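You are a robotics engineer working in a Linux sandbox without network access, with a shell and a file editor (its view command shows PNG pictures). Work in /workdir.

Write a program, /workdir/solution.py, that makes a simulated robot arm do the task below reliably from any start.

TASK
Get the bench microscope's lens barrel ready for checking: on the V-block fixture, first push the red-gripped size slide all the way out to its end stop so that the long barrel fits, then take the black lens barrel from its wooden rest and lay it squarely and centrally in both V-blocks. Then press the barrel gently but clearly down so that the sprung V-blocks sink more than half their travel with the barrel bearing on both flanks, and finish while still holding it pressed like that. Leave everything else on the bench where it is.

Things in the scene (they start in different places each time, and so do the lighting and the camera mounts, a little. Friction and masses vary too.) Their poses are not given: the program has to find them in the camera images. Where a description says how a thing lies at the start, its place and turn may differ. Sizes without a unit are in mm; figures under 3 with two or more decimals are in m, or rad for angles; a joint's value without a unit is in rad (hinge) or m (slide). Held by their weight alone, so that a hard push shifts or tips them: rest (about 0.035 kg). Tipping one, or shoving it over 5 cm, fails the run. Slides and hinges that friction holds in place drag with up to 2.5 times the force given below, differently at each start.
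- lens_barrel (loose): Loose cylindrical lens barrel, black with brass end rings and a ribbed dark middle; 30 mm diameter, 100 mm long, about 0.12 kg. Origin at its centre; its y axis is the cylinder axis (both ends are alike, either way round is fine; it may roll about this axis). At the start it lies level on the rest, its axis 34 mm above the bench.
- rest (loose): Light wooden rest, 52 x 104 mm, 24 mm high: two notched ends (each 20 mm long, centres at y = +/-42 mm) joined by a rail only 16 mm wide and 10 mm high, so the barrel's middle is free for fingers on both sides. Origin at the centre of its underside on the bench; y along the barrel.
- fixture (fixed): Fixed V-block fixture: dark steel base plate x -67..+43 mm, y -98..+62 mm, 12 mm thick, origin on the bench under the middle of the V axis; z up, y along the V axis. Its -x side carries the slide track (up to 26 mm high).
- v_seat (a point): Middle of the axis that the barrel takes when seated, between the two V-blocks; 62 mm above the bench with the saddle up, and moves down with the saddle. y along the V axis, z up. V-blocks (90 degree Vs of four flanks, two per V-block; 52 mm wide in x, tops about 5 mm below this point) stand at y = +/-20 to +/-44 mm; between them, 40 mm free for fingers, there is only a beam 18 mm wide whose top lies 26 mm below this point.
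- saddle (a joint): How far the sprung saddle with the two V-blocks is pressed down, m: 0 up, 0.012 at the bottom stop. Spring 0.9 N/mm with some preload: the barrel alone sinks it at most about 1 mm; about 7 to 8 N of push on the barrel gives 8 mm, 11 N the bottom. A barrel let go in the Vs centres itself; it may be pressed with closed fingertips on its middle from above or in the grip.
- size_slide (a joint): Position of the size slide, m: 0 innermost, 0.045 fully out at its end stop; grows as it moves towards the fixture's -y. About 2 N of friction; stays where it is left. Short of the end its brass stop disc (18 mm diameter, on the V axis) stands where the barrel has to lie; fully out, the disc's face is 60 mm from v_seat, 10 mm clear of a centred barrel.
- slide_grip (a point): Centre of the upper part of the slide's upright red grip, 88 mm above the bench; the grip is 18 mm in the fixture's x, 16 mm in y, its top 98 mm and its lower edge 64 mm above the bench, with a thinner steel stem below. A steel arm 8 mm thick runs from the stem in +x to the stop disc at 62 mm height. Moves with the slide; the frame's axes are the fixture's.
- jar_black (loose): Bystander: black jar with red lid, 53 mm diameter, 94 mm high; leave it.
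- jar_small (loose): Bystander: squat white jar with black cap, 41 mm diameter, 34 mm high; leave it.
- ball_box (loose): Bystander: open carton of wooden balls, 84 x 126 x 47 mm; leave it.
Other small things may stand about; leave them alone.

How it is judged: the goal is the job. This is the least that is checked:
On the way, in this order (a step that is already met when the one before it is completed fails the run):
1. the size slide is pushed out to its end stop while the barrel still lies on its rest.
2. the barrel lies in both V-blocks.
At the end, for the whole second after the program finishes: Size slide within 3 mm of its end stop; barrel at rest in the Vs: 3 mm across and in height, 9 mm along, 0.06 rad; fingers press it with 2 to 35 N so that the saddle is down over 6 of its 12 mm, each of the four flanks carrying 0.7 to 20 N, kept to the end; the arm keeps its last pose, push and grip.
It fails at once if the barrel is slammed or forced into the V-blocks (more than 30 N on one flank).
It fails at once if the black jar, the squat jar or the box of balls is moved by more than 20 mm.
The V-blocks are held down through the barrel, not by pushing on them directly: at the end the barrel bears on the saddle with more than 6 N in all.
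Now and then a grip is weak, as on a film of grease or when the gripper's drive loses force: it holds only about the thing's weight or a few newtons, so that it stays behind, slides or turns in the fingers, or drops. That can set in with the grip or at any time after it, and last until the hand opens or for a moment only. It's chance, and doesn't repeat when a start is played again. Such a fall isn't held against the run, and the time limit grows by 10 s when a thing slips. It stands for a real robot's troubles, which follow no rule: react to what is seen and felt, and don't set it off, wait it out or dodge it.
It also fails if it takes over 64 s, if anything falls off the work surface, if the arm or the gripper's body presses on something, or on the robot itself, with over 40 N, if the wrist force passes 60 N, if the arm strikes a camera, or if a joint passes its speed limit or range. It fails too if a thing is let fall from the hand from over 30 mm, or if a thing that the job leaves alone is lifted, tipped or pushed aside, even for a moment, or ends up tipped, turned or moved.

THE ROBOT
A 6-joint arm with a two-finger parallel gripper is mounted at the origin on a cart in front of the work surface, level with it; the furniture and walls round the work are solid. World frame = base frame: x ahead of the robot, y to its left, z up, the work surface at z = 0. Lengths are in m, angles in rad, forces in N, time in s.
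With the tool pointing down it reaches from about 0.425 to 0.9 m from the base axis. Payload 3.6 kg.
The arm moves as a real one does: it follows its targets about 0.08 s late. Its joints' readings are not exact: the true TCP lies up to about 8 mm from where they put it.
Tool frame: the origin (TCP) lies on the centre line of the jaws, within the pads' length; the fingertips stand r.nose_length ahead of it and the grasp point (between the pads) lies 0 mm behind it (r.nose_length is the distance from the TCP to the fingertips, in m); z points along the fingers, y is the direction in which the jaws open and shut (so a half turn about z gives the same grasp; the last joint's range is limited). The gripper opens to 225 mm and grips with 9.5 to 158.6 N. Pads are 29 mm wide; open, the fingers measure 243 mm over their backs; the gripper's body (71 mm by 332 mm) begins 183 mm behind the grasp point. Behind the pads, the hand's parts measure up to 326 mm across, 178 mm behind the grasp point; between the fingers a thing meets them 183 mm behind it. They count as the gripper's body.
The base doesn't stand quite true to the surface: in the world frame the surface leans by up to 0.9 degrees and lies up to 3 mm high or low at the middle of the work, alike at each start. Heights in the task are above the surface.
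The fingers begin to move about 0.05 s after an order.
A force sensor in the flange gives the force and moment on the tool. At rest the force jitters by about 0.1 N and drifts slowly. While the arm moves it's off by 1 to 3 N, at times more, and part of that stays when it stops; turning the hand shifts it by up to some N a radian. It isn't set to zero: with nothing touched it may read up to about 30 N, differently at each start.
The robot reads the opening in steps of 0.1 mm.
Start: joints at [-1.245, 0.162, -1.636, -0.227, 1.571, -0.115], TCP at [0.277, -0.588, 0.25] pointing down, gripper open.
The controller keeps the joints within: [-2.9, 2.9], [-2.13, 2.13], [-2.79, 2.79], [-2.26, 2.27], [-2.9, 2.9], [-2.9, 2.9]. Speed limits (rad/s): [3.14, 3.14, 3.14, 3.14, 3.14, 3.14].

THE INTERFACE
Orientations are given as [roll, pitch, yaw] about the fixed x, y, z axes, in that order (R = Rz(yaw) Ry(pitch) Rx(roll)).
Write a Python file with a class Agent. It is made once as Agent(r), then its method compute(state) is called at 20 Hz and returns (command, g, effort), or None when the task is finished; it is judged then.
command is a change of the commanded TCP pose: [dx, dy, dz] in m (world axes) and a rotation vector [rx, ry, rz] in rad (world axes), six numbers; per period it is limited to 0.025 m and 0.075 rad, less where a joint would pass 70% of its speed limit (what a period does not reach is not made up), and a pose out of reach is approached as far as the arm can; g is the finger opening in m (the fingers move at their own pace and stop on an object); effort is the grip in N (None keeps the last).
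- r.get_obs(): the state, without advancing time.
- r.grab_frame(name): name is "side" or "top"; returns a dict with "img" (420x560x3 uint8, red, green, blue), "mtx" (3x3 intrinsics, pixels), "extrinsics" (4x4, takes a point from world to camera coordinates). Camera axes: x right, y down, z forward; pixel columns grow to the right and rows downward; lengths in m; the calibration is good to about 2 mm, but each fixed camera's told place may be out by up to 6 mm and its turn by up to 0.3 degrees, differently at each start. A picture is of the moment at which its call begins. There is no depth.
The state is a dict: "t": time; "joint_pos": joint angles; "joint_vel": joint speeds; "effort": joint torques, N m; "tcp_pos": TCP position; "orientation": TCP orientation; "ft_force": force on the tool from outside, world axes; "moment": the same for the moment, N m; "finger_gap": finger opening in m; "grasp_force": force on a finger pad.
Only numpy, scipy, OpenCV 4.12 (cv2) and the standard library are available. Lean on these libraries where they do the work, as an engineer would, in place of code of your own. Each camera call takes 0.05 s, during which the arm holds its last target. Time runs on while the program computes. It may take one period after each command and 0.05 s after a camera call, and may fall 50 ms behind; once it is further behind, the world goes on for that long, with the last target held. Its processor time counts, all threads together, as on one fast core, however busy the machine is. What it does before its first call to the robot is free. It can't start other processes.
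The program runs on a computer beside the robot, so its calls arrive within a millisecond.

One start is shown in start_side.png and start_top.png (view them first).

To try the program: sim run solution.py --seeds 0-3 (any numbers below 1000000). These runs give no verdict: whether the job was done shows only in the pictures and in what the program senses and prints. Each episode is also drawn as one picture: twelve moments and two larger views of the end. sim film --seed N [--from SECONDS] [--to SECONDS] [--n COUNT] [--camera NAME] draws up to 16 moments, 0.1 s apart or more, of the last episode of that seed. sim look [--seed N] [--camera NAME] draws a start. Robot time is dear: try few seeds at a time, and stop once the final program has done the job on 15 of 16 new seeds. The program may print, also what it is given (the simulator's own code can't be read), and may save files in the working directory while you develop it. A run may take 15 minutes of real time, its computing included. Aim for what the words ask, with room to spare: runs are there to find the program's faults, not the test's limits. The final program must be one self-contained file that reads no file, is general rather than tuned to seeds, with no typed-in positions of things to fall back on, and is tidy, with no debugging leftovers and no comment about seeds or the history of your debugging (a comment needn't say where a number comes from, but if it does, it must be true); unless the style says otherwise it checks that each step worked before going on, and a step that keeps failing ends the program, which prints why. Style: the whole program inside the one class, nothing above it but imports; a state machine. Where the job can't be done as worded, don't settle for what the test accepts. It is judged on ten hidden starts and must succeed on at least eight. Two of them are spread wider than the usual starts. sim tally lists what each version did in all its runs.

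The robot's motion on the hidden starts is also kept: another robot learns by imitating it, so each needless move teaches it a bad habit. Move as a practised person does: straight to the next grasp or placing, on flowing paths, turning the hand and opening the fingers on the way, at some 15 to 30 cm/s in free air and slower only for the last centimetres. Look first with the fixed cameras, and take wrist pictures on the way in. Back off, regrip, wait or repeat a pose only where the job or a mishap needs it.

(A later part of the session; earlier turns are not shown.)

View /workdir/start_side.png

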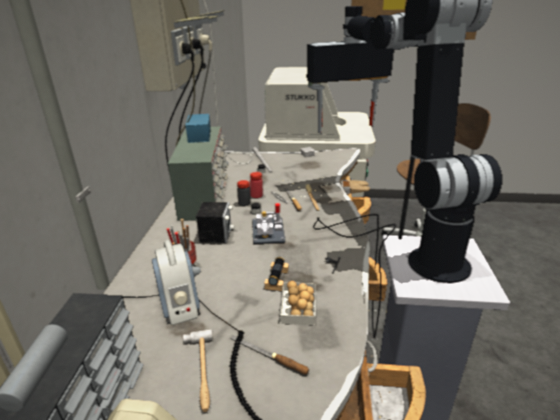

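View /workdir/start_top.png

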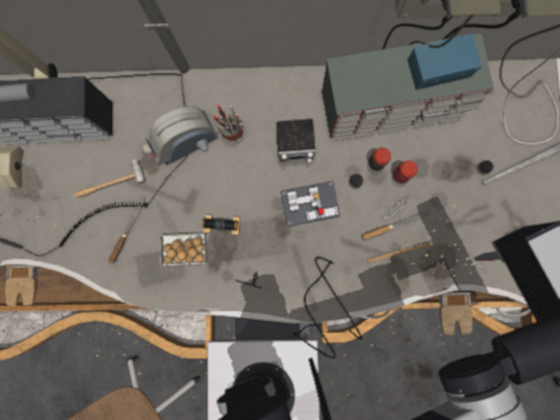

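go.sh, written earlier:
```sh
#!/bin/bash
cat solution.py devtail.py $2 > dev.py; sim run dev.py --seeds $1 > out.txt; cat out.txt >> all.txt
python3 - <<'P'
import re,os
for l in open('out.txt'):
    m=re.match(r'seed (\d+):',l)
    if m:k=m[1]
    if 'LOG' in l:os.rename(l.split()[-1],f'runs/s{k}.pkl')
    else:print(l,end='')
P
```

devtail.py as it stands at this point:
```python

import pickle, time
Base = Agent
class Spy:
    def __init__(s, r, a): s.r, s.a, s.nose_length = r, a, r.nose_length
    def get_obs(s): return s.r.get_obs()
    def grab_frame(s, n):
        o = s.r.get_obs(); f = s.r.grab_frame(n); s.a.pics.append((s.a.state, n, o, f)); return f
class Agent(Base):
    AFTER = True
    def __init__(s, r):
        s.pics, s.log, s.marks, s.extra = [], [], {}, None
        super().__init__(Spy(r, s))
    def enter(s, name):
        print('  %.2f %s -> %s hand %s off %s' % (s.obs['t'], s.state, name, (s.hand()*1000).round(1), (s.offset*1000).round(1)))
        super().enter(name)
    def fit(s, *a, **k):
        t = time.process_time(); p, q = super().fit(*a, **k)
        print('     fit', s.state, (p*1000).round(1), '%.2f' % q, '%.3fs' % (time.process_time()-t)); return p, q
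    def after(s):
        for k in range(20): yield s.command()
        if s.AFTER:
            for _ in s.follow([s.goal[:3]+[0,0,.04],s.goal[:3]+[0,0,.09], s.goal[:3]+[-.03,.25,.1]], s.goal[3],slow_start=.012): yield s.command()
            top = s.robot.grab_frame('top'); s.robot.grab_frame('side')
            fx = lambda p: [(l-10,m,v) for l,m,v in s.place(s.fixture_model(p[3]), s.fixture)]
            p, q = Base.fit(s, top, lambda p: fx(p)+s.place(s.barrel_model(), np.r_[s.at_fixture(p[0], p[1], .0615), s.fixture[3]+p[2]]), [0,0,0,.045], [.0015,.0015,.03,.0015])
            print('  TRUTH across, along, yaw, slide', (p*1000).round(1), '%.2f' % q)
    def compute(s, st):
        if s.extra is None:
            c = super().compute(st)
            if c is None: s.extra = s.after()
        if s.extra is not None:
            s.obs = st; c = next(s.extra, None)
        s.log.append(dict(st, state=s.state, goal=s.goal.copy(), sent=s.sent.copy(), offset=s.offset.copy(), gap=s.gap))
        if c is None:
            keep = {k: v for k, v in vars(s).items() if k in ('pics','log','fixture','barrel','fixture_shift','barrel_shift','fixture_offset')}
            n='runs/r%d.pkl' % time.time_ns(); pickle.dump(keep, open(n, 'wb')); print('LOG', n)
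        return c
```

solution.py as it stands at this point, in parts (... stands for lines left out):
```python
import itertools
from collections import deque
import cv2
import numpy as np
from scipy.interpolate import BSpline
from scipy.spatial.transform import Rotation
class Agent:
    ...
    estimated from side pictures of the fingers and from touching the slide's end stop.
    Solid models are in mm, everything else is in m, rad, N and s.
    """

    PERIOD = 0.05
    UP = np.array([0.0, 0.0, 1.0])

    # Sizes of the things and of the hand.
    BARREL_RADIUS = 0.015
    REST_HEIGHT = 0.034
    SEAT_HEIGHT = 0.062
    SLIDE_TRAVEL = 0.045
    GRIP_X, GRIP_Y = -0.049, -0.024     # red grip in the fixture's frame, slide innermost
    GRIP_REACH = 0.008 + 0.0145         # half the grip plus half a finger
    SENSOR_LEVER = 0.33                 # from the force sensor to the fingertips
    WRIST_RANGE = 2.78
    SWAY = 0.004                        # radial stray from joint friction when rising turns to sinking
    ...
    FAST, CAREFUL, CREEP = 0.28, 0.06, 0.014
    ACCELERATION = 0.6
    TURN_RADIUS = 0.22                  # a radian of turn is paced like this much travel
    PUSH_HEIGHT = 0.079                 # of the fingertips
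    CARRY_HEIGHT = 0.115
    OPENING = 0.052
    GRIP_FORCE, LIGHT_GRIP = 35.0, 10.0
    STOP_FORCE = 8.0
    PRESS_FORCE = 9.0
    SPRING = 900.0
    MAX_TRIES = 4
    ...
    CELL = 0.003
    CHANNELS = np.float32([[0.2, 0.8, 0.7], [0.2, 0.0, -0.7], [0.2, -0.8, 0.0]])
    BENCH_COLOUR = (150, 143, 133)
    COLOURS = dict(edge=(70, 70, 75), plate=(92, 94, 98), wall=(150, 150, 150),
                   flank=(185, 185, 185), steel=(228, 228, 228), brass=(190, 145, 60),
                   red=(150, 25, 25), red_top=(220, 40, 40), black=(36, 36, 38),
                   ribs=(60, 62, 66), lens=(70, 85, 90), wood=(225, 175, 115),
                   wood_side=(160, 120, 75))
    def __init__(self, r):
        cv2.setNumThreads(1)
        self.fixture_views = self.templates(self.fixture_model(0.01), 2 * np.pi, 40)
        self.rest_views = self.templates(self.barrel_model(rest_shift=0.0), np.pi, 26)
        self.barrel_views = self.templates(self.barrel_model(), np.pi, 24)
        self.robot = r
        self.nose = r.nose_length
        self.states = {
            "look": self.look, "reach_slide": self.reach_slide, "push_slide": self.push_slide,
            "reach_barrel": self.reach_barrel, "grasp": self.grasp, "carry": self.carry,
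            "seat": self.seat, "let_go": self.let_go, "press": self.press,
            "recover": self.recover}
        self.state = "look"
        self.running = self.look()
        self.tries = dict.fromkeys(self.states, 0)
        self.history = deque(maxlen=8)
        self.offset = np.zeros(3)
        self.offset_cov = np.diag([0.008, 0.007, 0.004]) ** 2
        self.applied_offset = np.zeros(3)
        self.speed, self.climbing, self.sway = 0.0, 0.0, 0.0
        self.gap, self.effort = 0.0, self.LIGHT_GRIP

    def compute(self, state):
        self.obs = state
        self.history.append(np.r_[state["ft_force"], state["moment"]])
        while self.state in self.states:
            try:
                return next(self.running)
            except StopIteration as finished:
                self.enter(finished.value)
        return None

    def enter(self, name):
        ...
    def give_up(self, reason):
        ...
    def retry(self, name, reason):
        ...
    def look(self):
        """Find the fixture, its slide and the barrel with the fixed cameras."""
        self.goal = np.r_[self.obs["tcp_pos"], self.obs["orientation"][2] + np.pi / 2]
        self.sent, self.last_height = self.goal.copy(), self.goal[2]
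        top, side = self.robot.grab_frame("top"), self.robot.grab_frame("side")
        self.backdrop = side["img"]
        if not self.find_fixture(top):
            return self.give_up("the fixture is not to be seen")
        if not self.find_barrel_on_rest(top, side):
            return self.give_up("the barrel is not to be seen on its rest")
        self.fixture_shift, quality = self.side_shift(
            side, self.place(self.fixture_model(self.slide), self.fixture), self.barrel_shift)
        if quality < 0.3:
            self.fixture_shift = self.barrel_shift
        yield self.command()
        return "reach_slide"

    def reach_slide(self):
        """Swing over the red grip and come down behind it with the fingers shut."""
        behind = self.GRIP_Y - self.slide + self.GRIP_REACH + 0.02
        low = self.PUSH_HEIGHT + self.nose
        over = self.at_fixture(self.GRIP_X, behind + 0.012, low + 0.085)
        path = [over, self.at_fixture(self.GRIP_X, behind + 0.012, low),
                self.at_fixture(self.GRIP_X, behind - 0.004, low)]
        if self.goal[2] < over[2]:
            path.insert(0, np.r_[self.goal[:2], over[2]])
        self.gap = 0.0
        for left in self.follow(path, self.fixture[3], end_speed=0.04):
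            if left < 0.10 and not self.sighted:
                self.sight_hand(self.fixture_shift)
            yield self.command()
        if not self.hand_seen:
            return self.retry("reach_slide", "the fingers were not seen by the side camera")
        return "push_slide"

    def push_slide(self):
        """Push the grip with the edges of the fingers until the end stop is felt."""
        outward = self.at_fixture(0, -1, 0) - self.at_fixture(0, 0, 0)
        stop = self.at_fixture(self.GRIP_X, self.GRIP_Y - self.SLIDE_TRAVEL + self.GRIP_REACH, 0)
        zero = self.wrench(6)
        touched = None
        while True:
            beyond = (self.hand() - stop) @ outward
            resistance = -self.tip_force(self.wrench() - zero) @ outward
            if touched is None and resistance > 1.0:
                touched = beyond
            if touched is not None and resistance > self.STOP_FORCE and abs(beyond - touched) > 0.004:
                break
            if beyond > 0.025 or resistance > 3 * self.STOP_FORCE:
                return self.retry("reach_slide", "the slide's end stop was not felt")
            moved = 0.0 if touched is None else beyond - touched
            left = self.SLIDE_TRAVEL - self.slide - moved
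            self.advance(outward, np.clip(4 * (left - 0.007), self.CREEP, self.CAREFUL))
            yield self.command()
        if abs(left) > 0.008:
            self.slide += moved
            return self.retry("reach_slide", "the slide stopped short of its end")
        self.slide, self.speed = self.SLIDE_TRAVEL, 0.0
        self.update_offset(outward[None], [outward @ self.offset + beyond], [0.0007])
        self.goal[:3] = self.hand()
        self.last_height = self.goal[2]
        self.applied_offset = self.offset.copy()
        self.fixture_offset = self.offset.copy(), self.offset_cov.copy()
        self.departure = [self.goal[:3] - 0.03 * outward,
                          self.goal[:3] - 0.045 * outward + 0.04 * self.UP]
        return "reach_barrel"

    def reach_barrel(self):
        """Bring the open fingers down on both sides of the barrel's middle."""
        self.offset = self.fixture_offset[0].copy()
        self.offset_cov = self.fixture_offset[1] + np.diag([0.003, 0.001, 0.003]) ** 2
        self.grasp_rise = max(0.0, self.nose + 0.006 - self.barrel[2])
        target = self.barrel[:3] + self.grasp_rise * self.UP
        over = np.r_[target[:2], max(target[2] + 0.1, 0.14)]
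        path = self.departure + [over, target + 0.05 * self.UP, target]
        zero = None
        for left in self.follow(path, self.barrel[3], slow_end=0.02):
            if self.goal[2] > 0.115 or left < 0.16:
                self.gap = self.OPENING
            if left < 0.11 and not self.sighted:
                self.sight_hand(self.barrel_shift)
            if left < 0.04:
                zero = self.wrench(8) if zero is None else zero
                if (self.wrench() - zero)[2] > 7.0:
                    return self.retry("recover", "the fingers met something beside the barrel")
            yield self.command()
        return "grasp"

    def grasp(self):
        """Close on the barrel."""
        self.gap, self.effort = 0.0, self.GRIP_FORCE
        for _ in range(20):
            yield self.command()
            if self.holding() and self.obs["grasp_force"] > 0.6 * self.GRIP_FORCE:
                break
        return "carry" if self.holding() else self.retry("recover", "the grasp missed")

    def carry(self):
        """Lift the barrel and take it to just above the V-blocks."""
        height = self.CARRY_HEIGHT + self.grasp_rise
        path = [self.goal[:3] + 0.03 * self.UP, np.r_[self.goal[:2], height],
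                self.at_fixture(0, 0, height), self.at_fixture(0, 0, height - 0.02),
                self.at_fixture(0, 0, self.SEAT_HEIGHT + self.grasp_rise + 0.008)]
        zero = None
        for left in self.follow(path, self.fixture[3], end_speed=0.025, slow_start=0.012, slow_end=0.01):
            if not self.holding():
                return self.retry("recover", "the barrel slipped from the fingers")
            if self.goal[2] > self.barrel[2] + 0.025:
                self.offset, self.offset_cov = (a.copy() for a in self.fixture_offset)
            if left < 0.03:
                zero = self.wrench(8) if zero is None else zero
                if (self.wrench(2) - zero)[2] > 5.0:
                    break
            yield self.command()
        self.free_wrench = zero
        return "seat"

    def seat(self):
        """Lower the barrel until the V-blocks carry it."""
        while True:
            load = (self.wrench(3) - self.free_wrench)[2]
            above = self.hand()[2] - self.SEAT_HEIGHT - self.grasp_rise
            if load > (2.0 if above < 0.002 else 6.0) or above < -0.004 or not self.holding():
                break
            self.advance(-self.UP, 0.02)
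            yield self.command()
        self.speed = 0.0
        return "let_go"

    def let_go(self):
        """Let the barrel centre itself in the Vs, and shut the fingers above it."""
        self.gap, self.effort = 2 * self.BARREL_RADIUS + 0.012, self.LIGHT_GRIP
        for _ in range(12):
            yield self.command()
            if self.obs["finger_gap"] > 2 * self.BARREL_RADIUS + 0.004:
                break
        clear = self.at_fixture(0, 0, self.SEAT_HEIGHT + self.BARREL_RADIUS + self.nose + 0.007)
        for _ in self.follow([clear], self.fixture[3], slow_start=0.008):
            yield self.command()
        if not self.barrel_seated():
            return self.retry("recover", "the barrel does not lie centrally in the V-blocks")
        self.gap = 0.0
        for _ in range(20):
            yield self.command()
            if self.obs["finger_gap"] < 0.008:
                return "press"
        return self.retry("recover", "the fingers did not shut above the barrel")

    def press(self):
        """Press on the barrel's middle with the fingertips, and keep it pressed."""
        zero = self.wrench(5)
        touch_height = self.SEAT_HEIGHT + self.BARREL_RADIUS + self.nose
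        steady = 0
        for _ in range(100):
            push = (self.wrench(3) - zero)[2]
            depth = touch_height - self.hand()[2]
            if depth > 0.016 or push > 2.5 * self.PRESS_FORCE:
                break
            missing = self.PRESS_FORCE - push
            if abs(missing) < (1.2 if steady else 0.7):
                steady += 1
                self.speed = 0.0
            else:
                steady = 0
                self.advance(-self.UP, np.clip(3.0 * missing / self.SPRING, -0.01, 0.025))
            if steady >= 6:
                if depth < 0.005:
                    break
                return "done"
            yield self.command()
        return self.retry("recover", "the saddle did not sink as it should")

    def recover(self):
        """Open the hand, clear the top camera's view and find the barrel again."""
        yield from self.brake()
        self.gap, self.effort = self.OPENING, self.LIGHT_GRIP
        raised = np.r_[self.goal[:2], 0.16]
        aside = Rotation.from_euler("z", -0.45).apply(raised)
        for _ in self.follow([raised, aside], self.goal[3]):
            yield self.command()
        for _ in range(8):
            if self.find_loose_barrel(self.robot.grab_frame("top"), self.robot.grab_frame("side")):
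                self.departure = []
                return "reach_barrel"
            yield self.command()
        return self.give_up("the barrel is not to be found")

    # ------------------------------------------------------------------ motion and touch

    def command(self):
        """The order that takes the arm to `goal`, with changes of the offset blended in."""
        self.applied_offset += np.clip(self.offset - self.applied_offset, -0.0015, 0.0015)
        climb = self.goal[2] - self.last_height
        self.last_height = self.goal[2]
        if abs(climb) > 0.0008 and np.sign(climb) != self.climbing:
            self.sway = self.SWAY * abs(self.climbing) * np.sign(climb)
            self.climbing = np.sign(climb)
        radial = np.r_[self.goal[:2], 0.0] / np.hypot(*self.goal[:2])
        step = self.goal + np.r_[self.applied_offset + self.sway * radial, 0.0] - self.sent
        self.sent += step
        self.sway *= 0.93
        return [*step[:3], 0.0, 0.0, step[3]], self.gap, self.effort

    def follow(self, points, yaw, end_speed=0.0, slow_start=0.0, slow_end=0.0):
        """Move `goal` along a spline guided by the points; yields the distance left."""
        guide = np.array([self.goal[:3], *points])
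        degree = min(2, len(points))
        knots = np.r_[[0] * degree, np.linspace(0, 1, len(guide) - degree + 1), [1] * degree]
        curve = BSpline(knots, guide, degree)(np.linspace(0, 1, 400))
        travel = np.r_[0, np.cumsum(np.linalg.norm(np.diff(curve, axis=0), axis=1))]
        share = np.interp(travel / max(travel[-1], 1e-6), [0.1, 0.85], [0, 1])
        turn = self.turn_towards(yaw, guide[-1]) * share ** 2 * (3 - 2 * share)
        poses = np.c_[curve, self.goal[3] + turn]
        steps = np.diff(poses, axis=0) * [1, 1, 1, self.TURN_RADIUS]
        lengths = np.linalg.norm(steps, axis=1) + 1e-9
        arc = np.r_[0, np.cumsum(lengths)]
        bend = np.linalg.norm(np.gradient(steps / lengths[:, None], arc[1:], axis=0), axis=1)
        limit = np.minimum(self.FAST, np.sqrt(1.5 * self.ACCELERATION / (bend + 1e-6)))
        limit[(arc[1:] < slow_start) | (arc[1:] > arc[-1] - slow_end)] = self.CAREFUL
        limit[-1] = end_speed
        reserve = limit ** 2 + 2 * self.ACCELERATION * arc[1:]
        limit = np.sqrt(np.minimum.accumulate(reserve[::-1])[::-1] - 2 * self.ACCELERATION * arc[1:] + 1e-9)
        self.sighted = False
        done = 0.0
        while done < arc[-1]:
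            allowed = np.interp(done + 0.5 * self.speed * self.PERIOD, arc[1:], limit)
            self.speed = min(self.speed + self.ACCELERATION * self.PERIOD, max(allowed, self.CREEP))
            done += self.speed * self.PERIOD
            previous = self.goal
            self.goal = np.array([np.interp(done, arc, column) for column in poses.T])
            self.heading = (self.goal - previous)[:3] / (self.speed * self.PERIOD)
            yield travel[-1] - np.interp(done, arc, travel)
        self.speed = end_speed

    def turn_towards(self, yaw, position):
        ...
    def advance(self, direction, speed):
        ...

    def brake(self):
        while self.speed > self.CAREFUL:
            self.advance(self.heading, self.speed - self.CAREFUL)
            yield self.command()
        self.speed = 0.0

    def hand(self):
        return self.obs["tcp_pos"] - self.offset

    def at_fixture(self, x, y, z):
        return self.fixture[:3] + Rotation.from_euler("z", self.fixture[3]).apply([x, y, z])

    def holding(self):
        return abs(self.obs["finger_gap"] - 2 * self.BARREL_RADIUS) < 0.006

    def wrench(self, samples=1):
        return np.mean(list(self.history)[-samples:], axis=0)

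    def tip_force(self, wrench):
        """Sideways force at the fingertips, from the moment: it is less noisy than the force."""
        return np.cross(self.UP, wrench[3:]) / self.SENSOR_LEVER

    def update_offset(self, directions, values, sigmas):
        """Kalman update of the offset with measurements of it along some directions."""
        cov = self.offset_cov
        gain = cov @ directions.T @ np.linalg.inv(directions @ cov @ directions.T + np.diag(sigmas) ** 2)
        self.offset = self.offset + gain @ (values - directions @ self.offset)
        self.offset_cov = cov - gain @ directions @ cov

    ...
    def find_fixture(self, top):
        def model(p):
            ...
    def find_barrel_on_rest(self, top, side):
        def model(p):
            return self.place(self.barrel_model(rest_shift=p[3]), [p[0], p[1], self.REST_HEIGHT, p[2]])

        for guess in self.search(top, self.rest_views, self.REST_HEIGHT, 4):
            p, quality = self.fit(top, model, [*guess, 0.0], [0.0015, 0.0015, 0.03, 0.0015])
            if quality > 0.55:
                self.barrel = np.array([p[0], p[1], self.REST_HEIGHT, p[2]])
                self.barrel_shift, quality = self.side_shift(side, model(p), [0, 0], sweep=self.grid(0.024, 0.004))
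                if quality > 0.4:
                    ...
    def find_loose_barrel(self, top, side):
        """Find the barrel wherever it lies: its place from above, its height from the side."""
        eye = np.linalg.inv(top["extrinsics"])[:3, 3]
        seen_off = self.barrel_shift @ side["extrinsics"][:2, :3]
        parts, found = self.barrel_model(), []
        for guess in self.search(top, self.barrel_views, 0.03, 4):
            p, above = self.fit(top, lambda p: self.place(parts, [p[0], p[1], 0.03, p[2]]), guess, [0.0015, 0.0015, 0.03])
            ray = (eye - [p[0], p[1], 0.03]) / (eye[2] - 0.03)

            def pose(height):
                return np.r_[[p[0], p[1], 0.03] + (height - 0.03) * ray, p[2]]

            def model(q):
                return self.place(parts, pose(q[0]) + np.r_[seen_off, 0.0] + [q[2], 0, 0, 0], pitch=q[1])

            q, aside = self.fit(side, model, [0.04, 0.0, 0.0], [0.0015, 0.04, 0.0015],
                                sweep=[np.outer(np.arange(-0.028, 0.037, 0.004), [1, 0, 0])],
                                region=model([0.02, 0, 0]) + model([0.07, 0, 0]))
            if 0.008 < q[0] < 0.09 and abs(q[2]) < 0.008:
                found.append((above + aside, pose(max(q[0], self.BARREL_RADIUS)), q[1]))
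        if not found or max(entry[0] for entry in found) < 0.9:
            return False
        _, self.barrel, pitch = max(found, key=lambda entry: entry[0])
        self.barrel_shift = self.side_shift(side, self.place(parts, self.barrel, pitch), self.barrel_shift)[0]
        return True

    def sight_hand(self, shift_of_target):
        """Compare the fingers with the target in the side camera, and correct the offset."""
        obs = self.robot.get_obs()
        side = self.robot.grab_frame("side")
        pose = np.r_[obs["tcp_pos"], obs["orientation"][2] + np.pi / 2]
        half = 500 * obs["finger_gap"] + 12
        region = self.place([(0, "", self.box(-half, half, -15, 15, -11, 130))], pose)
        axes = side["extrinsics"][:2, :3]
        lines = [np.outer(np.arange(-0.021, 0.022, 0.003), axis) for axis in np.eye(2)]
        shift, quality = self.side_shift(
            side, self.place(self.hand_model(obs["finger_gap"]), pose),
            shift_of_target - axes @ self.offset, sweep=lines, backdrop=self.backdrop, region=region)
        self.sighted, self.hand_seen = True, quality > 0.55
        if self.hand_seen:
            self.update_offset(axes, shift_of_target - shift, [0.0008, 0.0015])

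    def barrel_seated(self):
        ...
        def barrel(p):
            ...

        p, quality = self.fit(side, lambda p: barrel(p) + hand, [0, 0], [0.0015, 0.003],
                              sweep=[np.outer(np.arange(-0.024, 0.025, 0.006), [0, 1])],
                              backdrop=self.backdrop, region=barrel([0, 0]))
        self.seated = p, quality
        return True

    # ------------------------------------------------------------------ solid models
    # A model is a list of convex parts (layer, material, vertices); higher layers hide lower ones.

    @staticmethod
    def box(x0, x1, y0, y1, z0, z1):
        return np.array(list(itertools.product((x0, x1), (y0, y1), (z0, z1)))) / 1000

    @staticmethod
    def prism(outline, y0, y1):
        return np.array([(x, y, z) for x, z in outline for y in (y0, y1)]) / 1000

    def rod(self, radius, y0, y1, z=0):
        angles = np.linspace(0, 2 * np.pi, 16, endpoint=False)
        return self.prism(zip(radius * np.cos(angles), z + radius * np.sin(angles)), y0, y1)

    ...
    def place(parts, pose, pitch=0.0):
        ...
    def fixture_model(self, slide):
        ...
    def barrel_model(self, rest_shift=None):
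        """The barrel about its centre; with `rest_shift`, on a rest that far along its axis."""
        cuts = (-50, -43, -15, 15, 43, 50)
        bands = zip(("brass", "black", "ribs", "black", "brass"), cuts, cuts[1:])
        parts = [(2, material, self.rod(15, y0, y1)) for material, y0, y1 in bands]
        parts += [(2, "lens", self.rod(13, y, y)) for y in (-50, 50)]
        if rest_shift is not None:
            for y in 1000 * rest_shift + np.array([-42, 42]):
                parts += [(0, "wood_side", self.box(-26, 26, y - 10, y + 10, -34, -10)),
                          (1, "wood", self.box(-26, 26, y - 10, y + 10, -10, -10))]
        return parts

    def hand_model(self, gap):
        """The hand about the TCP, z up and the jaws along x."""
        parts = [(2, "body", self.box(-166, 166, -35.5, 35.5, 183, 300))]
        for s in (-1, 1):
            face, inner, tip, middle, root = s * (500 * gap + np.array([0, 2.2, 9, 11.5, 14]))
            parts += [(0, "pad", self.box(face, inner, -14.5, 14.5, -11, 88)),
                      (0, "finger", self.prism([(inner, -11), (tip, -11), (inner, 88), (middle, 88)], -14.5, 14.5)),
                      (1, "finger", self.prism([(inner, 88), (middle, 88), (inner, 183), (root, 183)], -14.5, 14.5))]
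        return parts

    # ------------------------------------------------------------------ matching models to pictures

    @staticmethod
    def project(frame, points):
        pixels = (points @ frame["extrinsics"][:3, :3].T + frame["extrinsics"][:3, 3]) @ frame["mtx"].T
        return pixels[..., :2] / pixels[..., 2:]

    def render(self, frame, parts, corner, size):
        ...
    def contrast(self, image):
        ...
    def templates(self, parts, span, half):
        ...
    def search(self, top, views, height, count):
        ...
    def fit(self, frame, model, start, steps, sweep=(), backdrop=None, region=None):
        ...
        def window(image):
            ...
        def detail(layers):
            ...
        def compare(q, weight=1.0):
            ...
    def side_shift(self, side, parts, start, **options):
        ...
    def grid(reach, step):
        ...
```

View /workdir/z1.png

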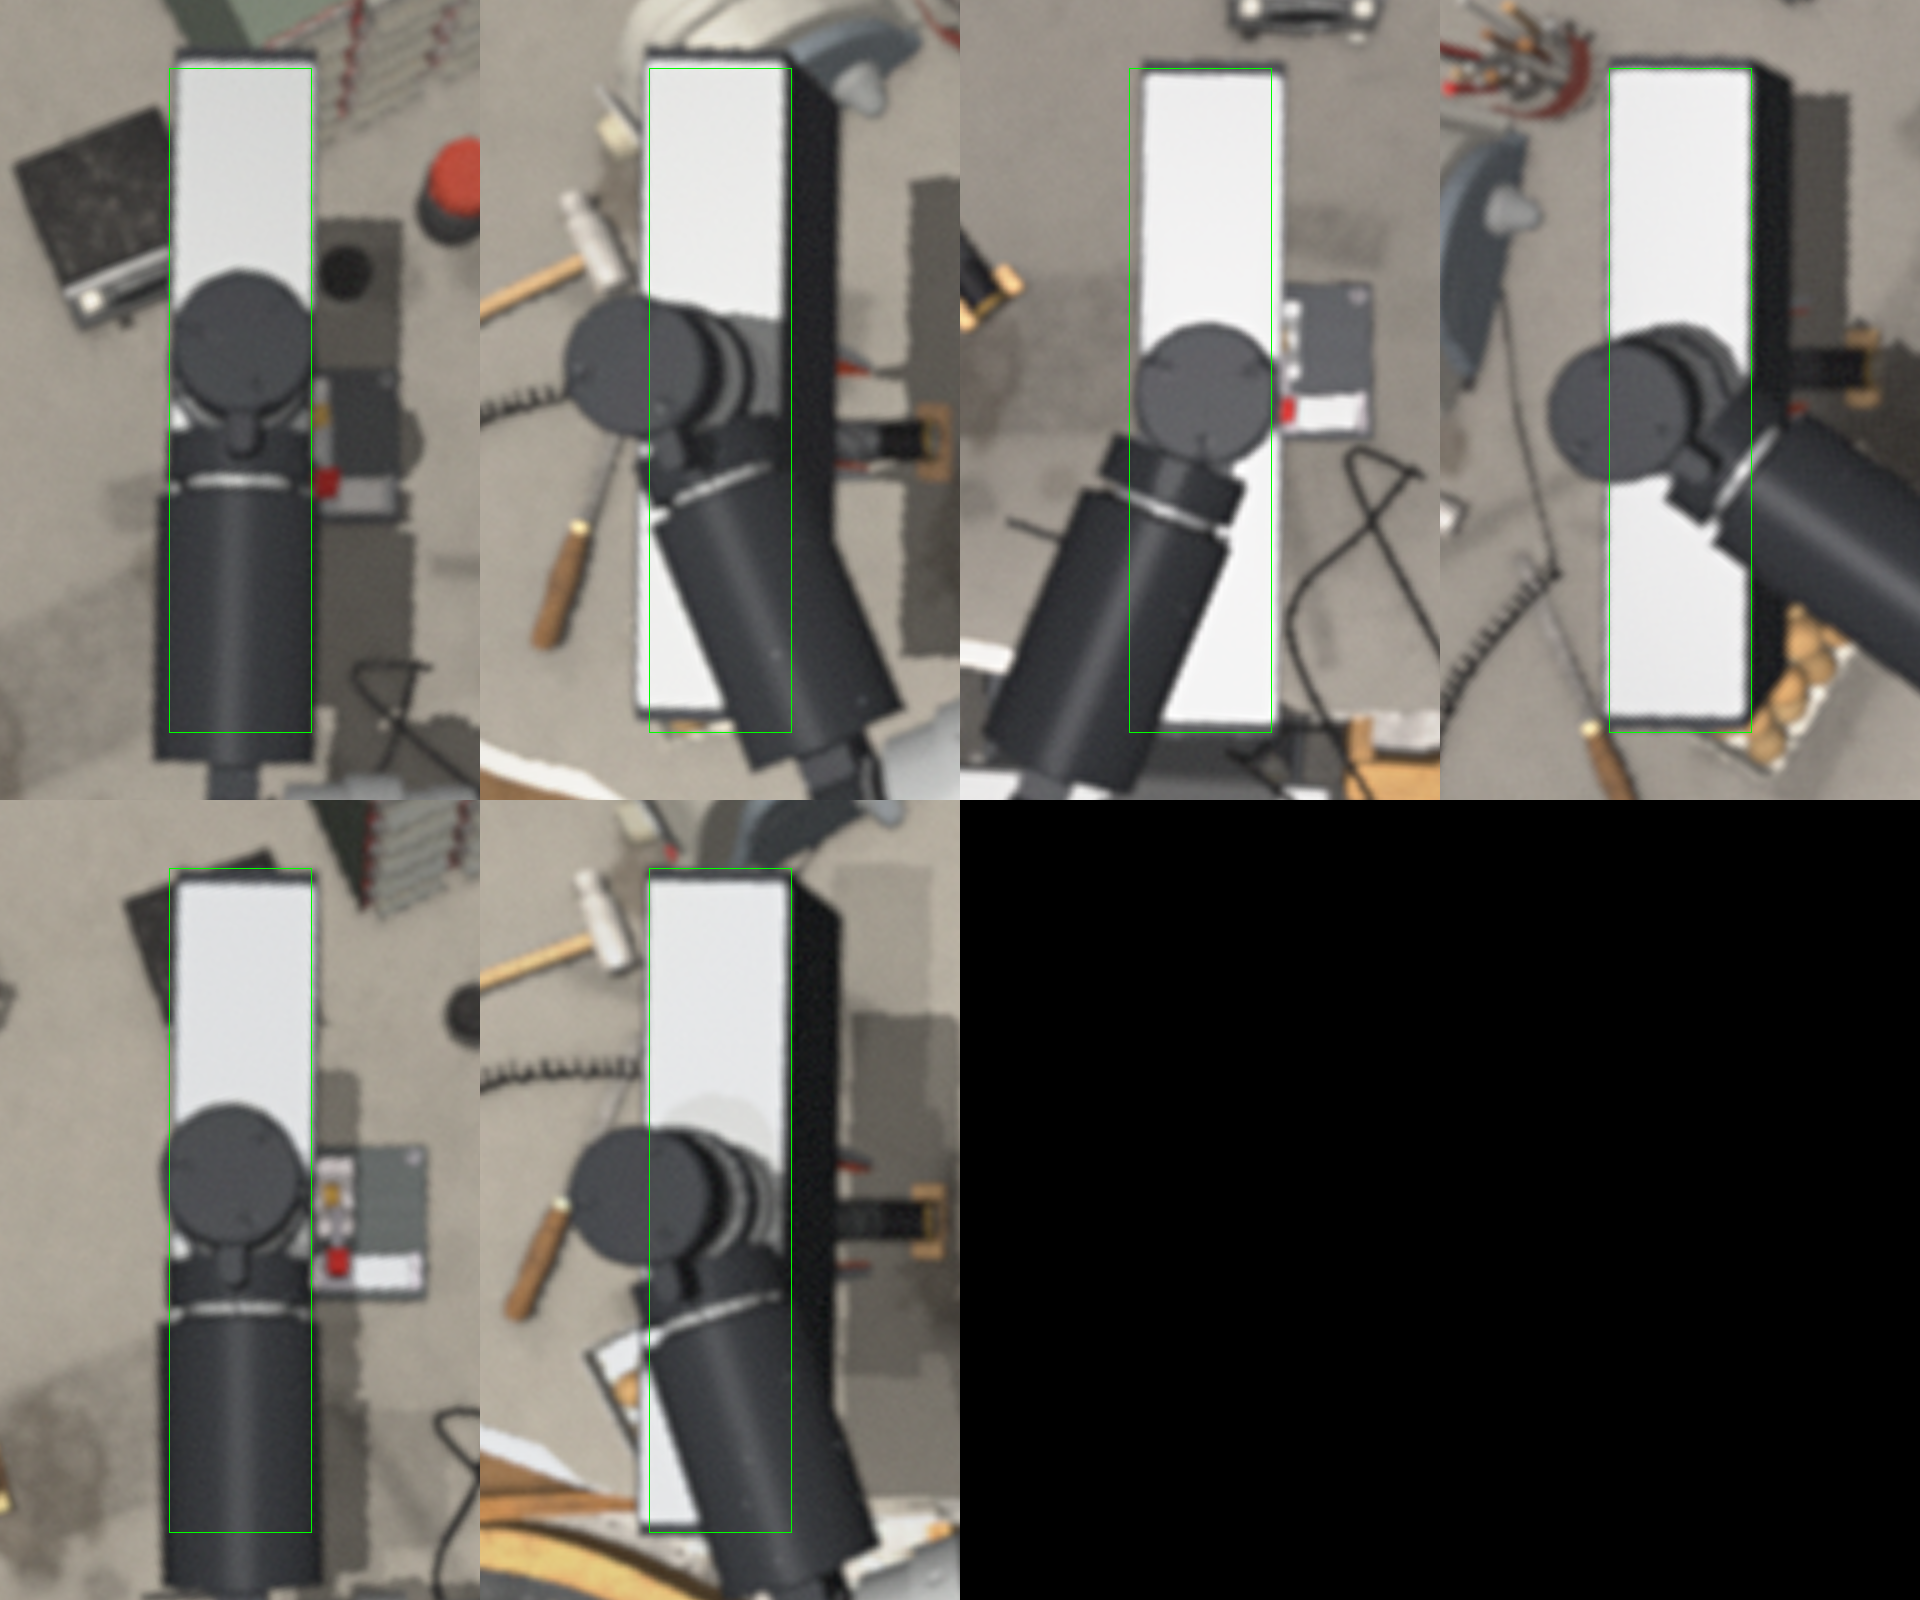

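```bash
cd /workdir; python3 - <<'E'
s=open('solution.py').read()
def rep(a,b):
    global s
    assert s.count(a)>=1,a
    s=s.replace(a,b)
def between(a,b,new):
    global s
    i=s.index(a);j=s.index(b,i);s=s[:i]+new+s[j:]
between("    # Sizes of the things","    # Vision.",'''    # Sizes of the things and of the arm.
    BARREL_RADIUS = 0.015
    REST_HEIGHT = 0.034
    SEAT_HEIGHT = 0.062
    SPRING = 900.0
    SLIDE_TRAVEL = 0.045
    GRIP_X, GRIP_Y = -0.049, -0.024     # red grip in the fixture's frame, slide innermost
    GRIP_REACH = 0.008 + 0.0145         # half the grip plus half a finger
    SENSOR_LEVER = 0.33                 # from the force sensor to the fingertips
    WRIST_RANGE = 2.78
    SWAY = 0.004                        # radial stray of the hand when rising and sinking alternate

    # Motion.
    FAST, CAREFUL, CREEP = 0.28, 0.06, 0.014
    ACCELERATION = 0.6
    TURN_RADIUS = 0.22                  # a radian of turn is paced like this much travel
    PUSH_HEIGHT = 0.079                 # of the fingertips
    CARRY_HEIGHT = 0.115
    OPENING = 0.052
    GRIP_FORCE, LIGHT_GRIP = 35.0, 10.0
    STOP_FORCE = 8.0
    MAX_TRIES = 5

    # The press. The hand is tilted a little and set off so that the edge of one fingertip
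    # bears on the barrel's very middle; small changes of the gap then cancel any side force.
    PRESS_FORCE = 9.0
    PRESS_TILT = -0.05
    PRESS_X, PRESS_Y = 0.006, -0.014
    PRESS_GAP = 0.004
    TRIM_GAIN = 6e-5

''')
between("        self.states = {","    def compute(",'''        self.states = {state.__name__: state for state in (
            self.look, self.reach_slide, self.push_slide, self.reach_barrel, self.grasp, self.carry,
            self.seat, self.let_go, self.hover, self.press, self.recover, self.look_again)}
        self.tries = dict.fromkeys(self.states, 0)
        self.state, self.running = "look", self.look()
        self.history = deque(maxlen=8)
        self.offset, self.applied_offset = np.zeros(3), np.zeros(3)
        self.offset_cov = np.diag([0.008, 0.007, 0.004]) ** 2
        self.speed, self.climbing, self.sway = 0.0, 0.0, 0.0
        self.tilt, self.applied_tilt = 0.0, 0.0
        self.gap, self.effort = 0.0, self.LIGHT_GRIP
        self.departure = []
        self.was_held = False

''')
between("    def reach_slide(","    # ------------------------------------------------------------------ motion and touch",'''    def reach_slide(self):
        """Swing over the red grip and come down behind it with the fingers shut."""
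        behind = self.GRIP_Y - self.slide + self.GRIP_REACH + 0.02
        low = self.PUSH_HEIGHT + self.nose
        path = [self.at_fixture(self.GRIP_X, behind + 0.012, low + 0.085),
                self.at_fixture(self.GRIP_X, behind + 0.012, low),
                self.at_fixture(self.GRIP_X, behind - 0.004, low)]
        self.gap = 0.0
        seen = False
        for left in self.follow(path, self.fixture[3], end_speed=0.04):
            if left < 0.10 and not seen:
                seen = self.sight_hand(self.robot.grab_frame("side"), self.fixture_shift)
            yield self.command()
        return "push_slide" if seen else self.retry("reach_slide", "the side camera does not show the fingers")

    def push_slide(self):
        """Push the grip with the edges of the fingers until the end stop is felt."""
        outward = -self.fixture_axis(1)
        stop = self.at_fixture(self.GRIP_X, self.GRIP_Y - self.SLIDE_TRAVEL + self.GRIP_REACH, 0)
        zero = self.wrench(6)
        touched = None
        while True:
            beyond = (self.hand() - stop) @ outward
            resistance = -self.tip_force(self.wrench() - zero) @ outward
            if touched is None and resistance > 1.2:
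                touched = beyond
            moved = 0.0 if touched is None else beyond - touched
            left = -beyond if touched is None else self.SLIDE_TRAVEL - self.slide - moved
            blocked = resistance > (self.STOP_FORCE if left < 0.008 else 2 * self.STOP_FORCE)
            if blocked or beyond > 0.025:
                break
            self.advance(outward, np.clip(4 * (left - 0.006), self.CREEP, self.CAREFUL))
            yield self.command()
        at_end = blocked and left < 0.008
        if at_end:
            self.update_offset(outward[None], [outward @ self.offset + beyond], [0.0007])
            self.fixture_offset = self.offset, self.offset_cov
        self.halt()
        self.departure = [self.goal[:3] - 0.03 * outward, self.goal[:3] - 0.045 * outward + 0.04 * self.UP]
        return "reach_barrel" if at_end else self.retry("reach_slide", "the slide's end stop was not felt")

    def reach_barrel(self):
        """Bring the open fingers down on both sides of the barrel's middle."""
        self.use_fixture_offset([0.003, 0.001, 0.003])
        on_fixture = self.barrel[2] > self.SEAT_HEIGHT - 0.012
        self.grasp_rise = 0.005 if on_fixture else max(0.0, self.nose + 0.007 - self.barrel[2])
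        target = self.barrel[:3] + self.grasp_rise * self.UP
        path = [target]
        if np.linalg.norm((target - self.goal[:3])[:2]) > 0.015:
            path = [np.r_[target[:2], max(target[2] + 0.1, 0.14)], target + 0.05 * self.UP, target]
        seen, zero = False, None
        for left in self.follow(path, self.barrel[3], slow_end=0.02):
            if self.goal[2] > 0.115 or left < 0.16:
                self.gap = self.OPENING
            if 0.03 < left < 0.09 and not seen:
                seen = self.sight_hand(self.robot.grab_frame("side"), self.barrel_shift)
            if left < 0.06:
                zero = self.wrench(8) if zero is None else zero
                if (self.wrench() - zero)[2] > 8.0:
                    self.halt()
                    return self.retry("recover", "the fingers met something on the way down")
            yield self.command()
        return "grasp"

    def grasp(self):
        """Close on the barrel until the grip is firm."""
        self.gap, self.effort = 0.0, self.GRIP_FORCE
        for _ in range(12):
            yield self.command()
            self.was_held = self.holding()
            if self.was_held and self.obs["grasp_force"] > 0.6 * self.GRIP_FORCE:
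                return "carry"
        return self.retry("recover", "the grip is weak" if self.was_held else "the grasp missed")

    def carry(self):
        """Lift the barrel and take it to just above the V-blocks."""
        height = self.CARRY_HEIGHT + self.grasp_rise
        path = [self.goal[:3] + 0.03 * self.UP, np.r_[self.goal[:2], height],
                self.at_fixture(0, 0, height), self.at_fixture(0, 0, height - 0.02),
                self.at_fixture(0, 0, self.SEAT_HEIGHT + self.grasp_rise + 0.008)]
        zero = None
        for left in self.follow(path, self.fixture[3], end_speed=0.025, slow_start=0.012, slow_end=0.01):
            if not self.holding():
                return self.retry("recover", "the barrel slipped from the fingers")
            if left < 0.09:
                self.use_fixture_offset([0.002, 0.0, 0.001])
            if left < 0.04:
                zero = self.wrench(8) if zero is None else zero
                if (self.wrench(2) - zero)[2] > 5.0:
                    self.halt()
                    break
            yield self.command()
        self.free_wrench = zero
        return "seat"

    def seat(self):
        """Lower the barrel until the V-blocks carry it."""
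        while self.holding():
            load = (self.wrench(3) - self.free_wrench)[2]
            above = self.hand()[2] - self.SEAT_HEIGHT - self.grasp_rise
            if load > (2.0 if above < 0.005 else 9.0) or above < -0.003:
                break
            if load > 2.0:
                self.effort = self.LIGHT_GRIP       # a barrel that has turned in the fingers can level itself
            self.advance(-self.UP, 0.02)
            yield self.command()
        self.speed = 0.0
        return "let_go"

    def let_go(self):
        """Open a little, so that the barrel centres itself in the Vs."""
        self.gap, self.effort = 2 * self.BARREL_RADIUS + 0.016, self.LIGHT_GRIP
        self.was_held = False
        for _ in range(12):
            yield self.command()
            if self.obs["finger_gap"] > 2 * self.BARREL_RADIUS + 0.006:
                self.departure = [self.at_fixture(0, 0, self.touch_height() + 0.007)]
                return "hover"
        return self.give_up("the fingers do not open")

    def hover(self):
        """Bring the fingertips together just above the barrel, and check how it lies."""
        self.use_fixture_offset([0.003, 0.0, 0.001])
        self.tilt = self.PRESS_TILT * np.sign(np.cos(self.goal[3] - self.fixture[3]))
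        target = self.at_fixture(self.PRESS_X, self.PRESS_Y, self.touch_height() + 0.009)
        for _ in self.follow([target], self.fixture[3], slow_start=0.008):
            yield self.command()
        self.gap = self.PRESS_GAP
        yield self.command()
        if not self.barrel_seated(self.robot.grab_frame("side")):
            return self.retry("recover", "the barrel does not seem to lie centrally in the V-blocks")
        for _ in range(20):
            yield self.command()
            if self.obs["finger_gap"] < self.PRESS_GAP + 0.005:
                return "press"
        return self.retry("recover", "the fingers did not shut above the barrel")

    def press(self):
        """Press straight down on the barrel's middle until the push is right and steady."""
        across = self.fixture_axis(0)
        zero = self.wrench(4)
        contact, steady = None, 0
        for _ in range(80):
            push, height = (self.wrench(3) - zero)[2], self.hand()[2]
            side_force = self.tip_force(self.wrench() - zero) @ across
            if contact is None and push > 3.0:
                contact = height + push / self.SPRING
            if height < self.touch_height() - 0.018 or push > 2 * self.PRESS_FORCE:
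                break
            if contact is not None:
                self.gap = np.clip(self.gap - self.TRIM_GAIN * side_force, 0.001, 2 * self.PRESS_GAP)
            missing = self.PRESS_FORCE - push
            if missing > 0.8:
                self.advance(-self.UP, min(3.0 * missing / self.SPRING, 0.025))
            steady = steady + 1 if missing < 1.2 and abs(side_force) < 0.5 else 0
            if steady >= 8:
                if contact - height > 0.0065 and abs(contact - self.touch_height()) < 0.008:
                    return "done"
                break
            yield self.command()
        self.halt()
        return self.retry("recover", "the saddle did not sink evenly under the press")

    def recover(self):
        """Stop and open the hand; grasp again at once if the barrel has stayed where it was."""
        yield from self.brake()
        self.gap, self.effort, self.tilt = self.OPENING, self.LIGHT_GRIP, 0.0
        if not self.was_held or np.linalg.norm((self.barrel - self.goal)[:2]) > 0.015:
            return "look_again"
        self.was_held = False
        for _ in range(12):
            yield self.command()
            if self.obs["finger_gap"] > self.OPENING - 0.004:
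                break
        return "reach_barrel" if self.barrel_unmoved(self.robot.grab_frame("side")) else "look_again"

    def look_again(self):
        """Clear the top camera's view and find the barrel once it lies still."""
        self.was_held = False
        for swing in (-0.45, -0.35):
            raised = np.r_[self.goal[:2], 0.17]
            for _ in self.follow([raised, Rotation.from_euler("z", swing).apply(raised)], self.goal[3],
                                 slow_start=0.01):
                yield self.command()
            last = None
            for _ in range(12):
                if not self.find_loose_barrel(self.robot.grab_frame("top"), self.robot.grab_frame("side")):
                    break
                if last is not None and np.linalg.norm((self.barrel - last)[:2]) < 0.002:
                    return "reach_barrel"
                last = self.barrel
                yield self.command()
        return self.give_up("the barrel is not to be found")

''')
between("    def command(self):","    def follow(",'''    def command(self):
        """The order that takes the hand to `goal`, with changes of offset and tilt blended in."""
        self.applied_offset = self.applied_offset + np.clip(self.offset - self.applied_offset, -0.0015, 0.0015)
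        self.applied_tilt += np.clip(self.tilt - self.applied_tilt, -0.006, 0.006)
        climb, self.last_height = self.goal[2] - self.last_height, self.goal[2]
        if abs(climb) > 0.0008 and np.sign(climb) != self.climbing:
            self.sway = self.SWAY * abs(self.climbing) * np.sign(climb)
            self.climbing = np.sign(climb)
        elif abs(climb) > 0.0003:
            self.sway *= 0.93
        radial = np.r_[self.goal[:2], 0.0] / np.hypot(*self.goal[:2])
        position = self.goal[:3] + self.applied_offset + self.sway * radial
        attitude = Rotation.from_euler("xz", [self.applied_tilt, self.goal[3]])
        step = [*(position - self.sent_position), *(attitude * self.sent_attitude.inv()).as_rotvec()]
        self.sent_position, self.sent_attitude = position, attitude
        return step, self.gap, self.effort

''')
rep("        self.sent, self.last_height = self.goal.copy(), self.goal[2]\n","""        self.sent_position, self.sent_attitude = self.goal[:3].copy(), Rotation.from_euler("z", self.goal[3])
        self.last_height = self.goal[2]
""")
rep('''        """Move `goal` along a spline guided by the points; yields the distance left."""
        guide = np.array([self.goal[:3], *points])
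        degree = min(2, len(points))
''','''        """Move `goal` along a spline guided by `departure` and the points; yields the distance left."""
        guide, self.departure = np.array([self.goal[:3], *self.departure, *points]), []
        degree = min(2, len(guide) - 1)
''')
rep("        self.sighted = False\n","")
rep('''    def hand(self):
''','''    def halt(self):
        """Stop where the hand is, giving up the lead that the goal has on it."""
        self.goal[:3], self.applied_offset = self.hand(), self.offset
        self.speed, self.sway, self.last_height = 0.0, 0.0, self.goal[2]

    def hand(self):
''')
rep('''    def holding(self):
''','''    def fixture_axis(self, index):
        return Rotation.from_euler("z", self.fixture[3]).as_matrix()[:, index]

    def touch_height(self):
        """Height of the TCP when the fingertips touch the top of the seated barrel."""
        return self.SEAT_HEIGHT + self.BARREL_RADIUS + self.nose

    def holding(self):
''')
rep('''    def update_offset(''','''    def use_fixture_offset(self, doubt):
        """Start from the offset found at the slide; `doubt` is how far it may differ here."""
        self.offset, cov = self.fixture_offset
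        self.offset_cov = cov + np.diag(doubt) ** 2

    def update_offset(''')
rep("""                self.barrel_shift, quality = self.side_shift(side, model(p), [0, 0], sweep=self.grid(0.024, 0.004))
""","""                self.barrel_parts = model(p)
                ticks = np.arange(-0.024, 0.025, 0.004)
                self.barrel_shift, quality = self.side_shift(
                    side, self.barrel_parts, [0, 0], sweep=[np.array(list(itertools.product(ticks, ticks)))])
""")
s=s[:s.index("\n    @staticmethod\n    def grid(")]
rep("""        self.barrel_shift = self.side_shift(side, self.place(parts, self.barrel, pitch), self.barrel_shift)[0]
""","""        self.barrel_parts = self.place(parts, self.barrel, pitch)
        self.barrel_shift = self.side_shift(side, self.barrel_parts, self.barrel_shift)[0]
""")
between("    def sight_hand(","    # ------------------------------------------------------------------ solid",'''    def sight_hand(self, side, shift_of_target):
        """Compare the fingers with their target in a side picture, and correct the offset."""
        axes = side["extrinsics"][:2, :3]
        hand = self.hand_parts(side, self.obs["tcp_pos"])
        lines = [np.outer(np.arange(-0.021, 0.022, 0.003), axis) for axis in np.eye(2)]
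        shift, quality = self.side_shift(
            side, hand, shift_of_target - axes @ self.offset, sweep=lines, backdrop=self.backdrop,
            region=[part for part in hand if part[1] == "pad"])
        if quality > 0.4:
            self.update_offset(axes, shift_of_target - shift, [0.0008, 0.0015])
        return quality > 0.4

    def barrel_unmoved(self, side):
        hand = self.hand_parts(side, self.hand())
        shift, quality = self.side_shift(side, self.barrel_parts + hand, self.barrel_shift, region=self.barrel_parts)
        return quality > 0.4 and np.linalg.norm(shift - self.barrel_shift) < 0.003

    def barrel_seated(self, side):
        """Whether the barrel lies centrally in the Vs; also lines the hand up with it."""
        axes = side["extrinsics"][:2, :3]
        self.sight_hand(side, self.fixture_shift)
        seen_off = self.fixture_shift @ axes
        around = (self.place(self.fixture_model(self.SLIDE_TRAVEL), self.fixture + np.r_[seen_off, 0])
                  + self.hand_parts(side, self.hand() + seen_off))
        parts = self.barrel_model()

        def barrel(p):
            return self.place(parts, np.r_[self.at_fixture(*p, self.SEAT_HEIGHT) + seen_off, self.fixture[3]])

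        (across, along), quality = self.fit(side, lambda p: around + barrel(p), [0, 0], [0.0015, 0.003],
                                            sweep=[np.outer(np.arange(-0.018, 0.019, 0.006), [0, 1])],
                                            region=barrel([0, 0]))
        seated = quality > 0.25 and abs(across) < 0.004 and abs(along) < 0.007
        if seated:
            self.offset = self.offset + across * self.fixture_axis(0)
        return seated

''')
rep('''parts = [(2, material, self.rod(15, y0, y1))''','''parts = [(12, material, self.rod(15, y0, y1))''')
rep('''[(2, "lens"''','''[(12, "lens"''')
between("    def hand_model(","    # ------------------------------------------------------------------ matching",'''    def hand_parts(self, frame, position):
        """The hand as it is now, put at `position`; the edges that face the camera are lit on their own."""
        _, pitch, yaw = self.obs["orientation"]
        eye = np.linalg.inv(frame["extrinsics"])[:3, 3]
        near = -14.5 * np.sign((eye - position)[:2] @ [np.cos(yaw), np.sin(yaw)])
        parts = [(23, "body", self.box(-166, 166, -35.5, 35.5, 183, 310))]
        for s in (-1, 1):
            face, inner, tip, middle, root = s * (500 * self.obs["finger_gap"] + np.array([0, 2.2, 9, 11.5, 14]))
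            lower = [(inner, -11), (tip, -11), (inner, 88), (middle, 88)]
            upper = [(inner, 88), (middle, 88), (inner, 183), (root, 183)]
            parts += [(20, "pad", self.box(face, inner, -14.5, 14.5, -11, 88)),
                      (20, "finger", self.prism(lower, -14.5, 14.5)),
                      (21, "finger", self.prism(upper, -14.5, 14.5)),
                      (22, "finger_edge", self.prism(lower + upper, near, near))]
        return self.place(parts, np.r_[position, yaw + np.pi / 2], pitch)

''')
open('solution.py','w').write(s)
t=open('devtail.py').read()
t=t.replace("sent=s.sent.copy()","sent=s.sent_position.copy()")
i=t.index("            fx = lambda");j=t.index("            print('  TRUTH")
t=t[:i]+"""            p, q = Base.fit(s, top, lambda p: s.place(s.fixture_model(p[3]), s.fixture)+s.place(s.barrel_model(), np.r_[s.at_fixture(p[0], p[1], .0615), s.fixture[3]+p[2]]), [0,0,0,.045], [.0015,.0015,.03,.0015], sweep=[np.outer(np.arange(-.015,.016,.003),[0,1,0,0])])
"""+t[j:]
t=t.replace("""        for k in range(20): yield s.command()
        if s.AFTER:
""","""        H=[]
        for k in range(24):
            yield s.command()
            w=s.wrench()-s.zero; H.append([s.tip_force(w)@s.fixture_axis(0), s.tip_force(w)@s.fixture_axis(1), w[2], 2*s.obs['grasp_force']])
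        H=np.array(H); print('  HOLD side %.2f..%.2f axial %.2f..%.2f push %.1f pad %.1f..%.1f gap %.1f' % (H[:,0].min(),H[:,0].max(),H[:,1].min(),H[:,1].max(),H[:,2].mean(),H[:,3].min(),H[:,3].max(),s.gap*1000))
        if s.AFTER and s.state=='done':
""").replace("        super().enter(name)\n","        if name=='press': s.zero=s.wrench(4)\n        super().enter(name)\n").replace("    AFTER = True\n","    AFTER = True\n    zero = np.zeros(6)\n")
t=t.replace("print('     fit', s.state, (p*1000).round(1), '%.2f' % q, '%.3fs' % (time.process_time()-t)); return p, q","s.state=='look' or print('     fit', s.state, (p*1000).round(1), '%.2f' % q, '%.3fs' % (time.process_time()-t)); return p, q")
t=t.replace("import pickle, time","import pickle, time\nnp.set_printoptions(suppress=True)")
open('devtail.py','w').write(t)
E
./go.sh 2,5,6,7
```

```text
seed 2: ran (19.45 s, 1.0 s of it while the program computed)
  peaks (forces smoothed over 0.04 s; joint_speed as a share of its limit): {'wrist_N': 11.56, 'joint_speed': 0.33}
  printed:
      1.07 look -> reach_slide hand [ 277.3 -587.6  249. ] off [0. 0. 0.]
         fit reach_slide [-8.1 -1.1] 0.90 0.027s
      4.32 reach_slide -> push_slide hand [481.4 -10.   93.9] off [-4.9  6.  -3.5]
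      5.87 push_slide -> reach_barrel hand [463.8 -62.4  93.3] off [-4.4  1.3 -5.9]
         fit reach_barrel [-11.1  -2.9] 0.92 0.043s
      8.67 reach_barrel -> grasp hand [480.6 305.   35.7] off [-9.6  1.5 -8.8]
      8.97 grasp -> carry hand [480.2 305.1  34.7] off [-9.6  1.5 -8.8]
      11.57 carry -> seat hand [525.5 -32.1  73.2] off [-4.4  1.3 -5.9]
      12.02 seat -> let_go hand [524.6 -32.2  63.1] off [-4.4  1.3 -5.9]
      12.17 let_go -> hover hand [524.5 -32.3  61.5] off [-4.4  1.3 -5.9]
         fit hover [-10.7   0.1] 0.84 0.040s
         fit hover [-1.6 -1.8] 0.74 0.052s
      13.17 hover -> press hand [532.7 -47.9 100.3] off [-8.4  1.7 -5.7]
      14.77 press -> done hand [526.9 -47.7  81. ] off [-8.4  1.7 -5.7]
      HOLD side 0.03..0.03 axial -0.77..-0.77 push 8.6 pad 9.4..9.5 gap 5.9
      TRUTH across, along, yaw, slide [-0.2 -2.7  1.1 45.8] 0.72
seed 5: ran (19.36 s, 1.06 s of it while the program computed)
  peaks (forces smoothed over 0.04 s; joint_speed as a share of its limit): {'wrist_N': 13.08, 'joint_speed': 0.35}
  printed:
      1.15 look -> reach_slide hand [ 277.2 -587.7  249.1] off [0. 0. 0.]
         fit reach_slide [-0.8 -9.9] 0.92 0.027s
      4.10 reach_slide -> push_slide hand [ 518.5 -109.8   93.3] off [ 0.8  8.7 -4.6]
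      5.55 push_slide -> reach_barrel hand [ 506.  -163.9   91.2] off [ 1.3  3.6 -7.2]
         fit reach_barrel [-3.7 -9.4] 0.78 0.048s
      8.50 reach_barrel -> grasp hand [462.3 213.6  35.7] off [-3.6  3.7 -8.7]
      8.80 grasp -> carry hand [461.8 213.7  34.7] off [-3.6  3.7 -8.7]
      11.55 carry -> seat hand [ 564.9 -125.9   73. ] off [ 1.3  3.6 -7.2]
      12.05 seat -> let_go hand [ 563.9 -126.1   62.1] off [ 1.3  3.6 -7.2]
      12.20 let_go -> hover hand [ 564.  -126.1   60.5] off [ 1.3  3.6 -7.2]
         fit hover [ -2.7 -10.1] 0.77 0.036s
         fit hover [-0.5 -2. ] 0.52 0.044s
      13.20 hover -> press hand [ 572.8 -141.5   99.4] off [-1.   3.7 -8. ]
      14.70 press -> done hand [ 568.  -140.8   83.5] off [-1.   3.7 -8. ]
      HOLD side -0.02..-0.02 axial 2.41..2.41 push 8.6 pad 8.6..8.6 gap 5.7
      TRUTH across, along, yaw, slide [-0.3 -2.5 -2.4 45.2] 0.85
seed 6: ran (19.71 s, 1.16 s of it while the program computed)
  peaks (forces smoothed over 0.04 s; joint_speed as a share of its limit): {'wrist_N': 20.16, 'joint_speed': 0.3}
  printed:
      1.07 look -> reach_slide hand [ 277.3 -587.6  249.1] off [0. 0. 0.]
         fit reach_slide [ 1.  -8.3] 0.98 0.024s
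      3.82 reach_slide -> push_slide hand [ 410.8 -123.9   93.9] off [-1.6  8.8 -4.7]
      5.47 push_slide -> reach_barrel hand [ 400.4 -185.9   89.2] off [-1.4  6.6 -5.9]
         fit reach_barrel [-4.2 -4.9] 0.90 0.036s
      8.62 reach_barrel -> grasp hand [501.4 256.2  35.8] off [-3.3  6.6 -5.8]
      8.92 grasp -> carry hand [500.9 256.1  34.7] off [-3.3  6.6 -5.8]
      11.82 carry -> seat hand [ 455.1 -143.8   72.4] off [-1.4  6.6 -5.9]
      12.22 seat -> let_go hand [ 455.6 -144.    64. ] off [-1.4  6.6 -5.9]
      12.37 let_go -> hover hand [ 455.6 -144.2   62.5] off [-1.4  6.6 -5.9]
         fit hover [-1.3 -8.4] 0.87 0.039s
         fit hover [-0.3 -0.6] 0.69 0.036s
      13.37 hover -> press hand [ 465.7 -160.3   99.7] off [-3.9  6.6 -6.4]
      14.87 press -> done hand [ 460.7 -158.9   82.7] off [-3.9  6.6 -6.4]
      HOLD side 0.02..0.02 axial 3.43..3.43 push 9.1 pad 9.0..9.0 gap 5.9
      TRUTH across, along, yaw, slide [ 0.2 -2.   1.7 45.6] 0.82
seed 7: ran (19.59 s, 0.99 s of it while the program computed)
  peaks (forces smoothed over 0.04 s; joint_speed as a share of its limit): {'wrist_N': 12.06, 'joint_speed': 0.3}
  printed:
      1.06 look -> reach_slide hand [ 277.3 -587.6  249. ] off [0. 0. 0.]
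         fit reach_slide [-4.2 -8.4] 0.93 0.032s
      4.51 reach_slide -> push_slide hand [576.4  34.6  93.9] off [-5.1  7.3 -4.4]
      6.11 push_slide -> reach_barrel hand [562.1 -24.   92.2] off [-4.6  2.8 -6.6]
         fit reach_barrel [-4.1 -6.6] 0.72 0.043s
      8.66 reach_barrel -> grasp hand [505.  245.7  36.6] off [-3.7  2.9 -7.8]
      8.96 grasp -> carry hand [505.1 245.7  34.7] off [-3.7  2.9 -7.8]
      11.41 carry -> seat hand [620.8  12.   73. ] off [-4.6  2.8 -6.6]
      12.06 seat -> let_go hand [620.   12.1  59. ] off [-4.6  2.8 -6.6]
      12.21 let_go -> hover hand [620.2  11.9  57.5] off [-4.6  2.8 -6.6]
         fit hover [-5.8 -8.3] 0.75 0.039s
         fit hover [-1.3  3. ] 0.64 0.056s
      13.21 hover -> press hand [628.3  -2.7  99.4] off [-7.4  3.1 -7. ]
      14.91 press -> done hand [624.1  -3.3  80.4] off [-7.4  3.1 -7. ]
      HOLD side 0.02..0.02 axial -0.16..-0.16 push 8.9 pad 9.9..9.9 gap 6.6
      TRUTH across, along, yaw, slide [-0.4  0.2  1.1 45.6] 0.87
seed 2 drawn, picture: /workdir/pics/film_44_2.png
seed 5 drawn, picture: /workdir/pics/film_44_5.png
seed 6 drawn, picture: /workdir/pics/film_44_6.png
seed 7 drawn, picture: /workdir/pics/film_44_7.png
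4 run
```

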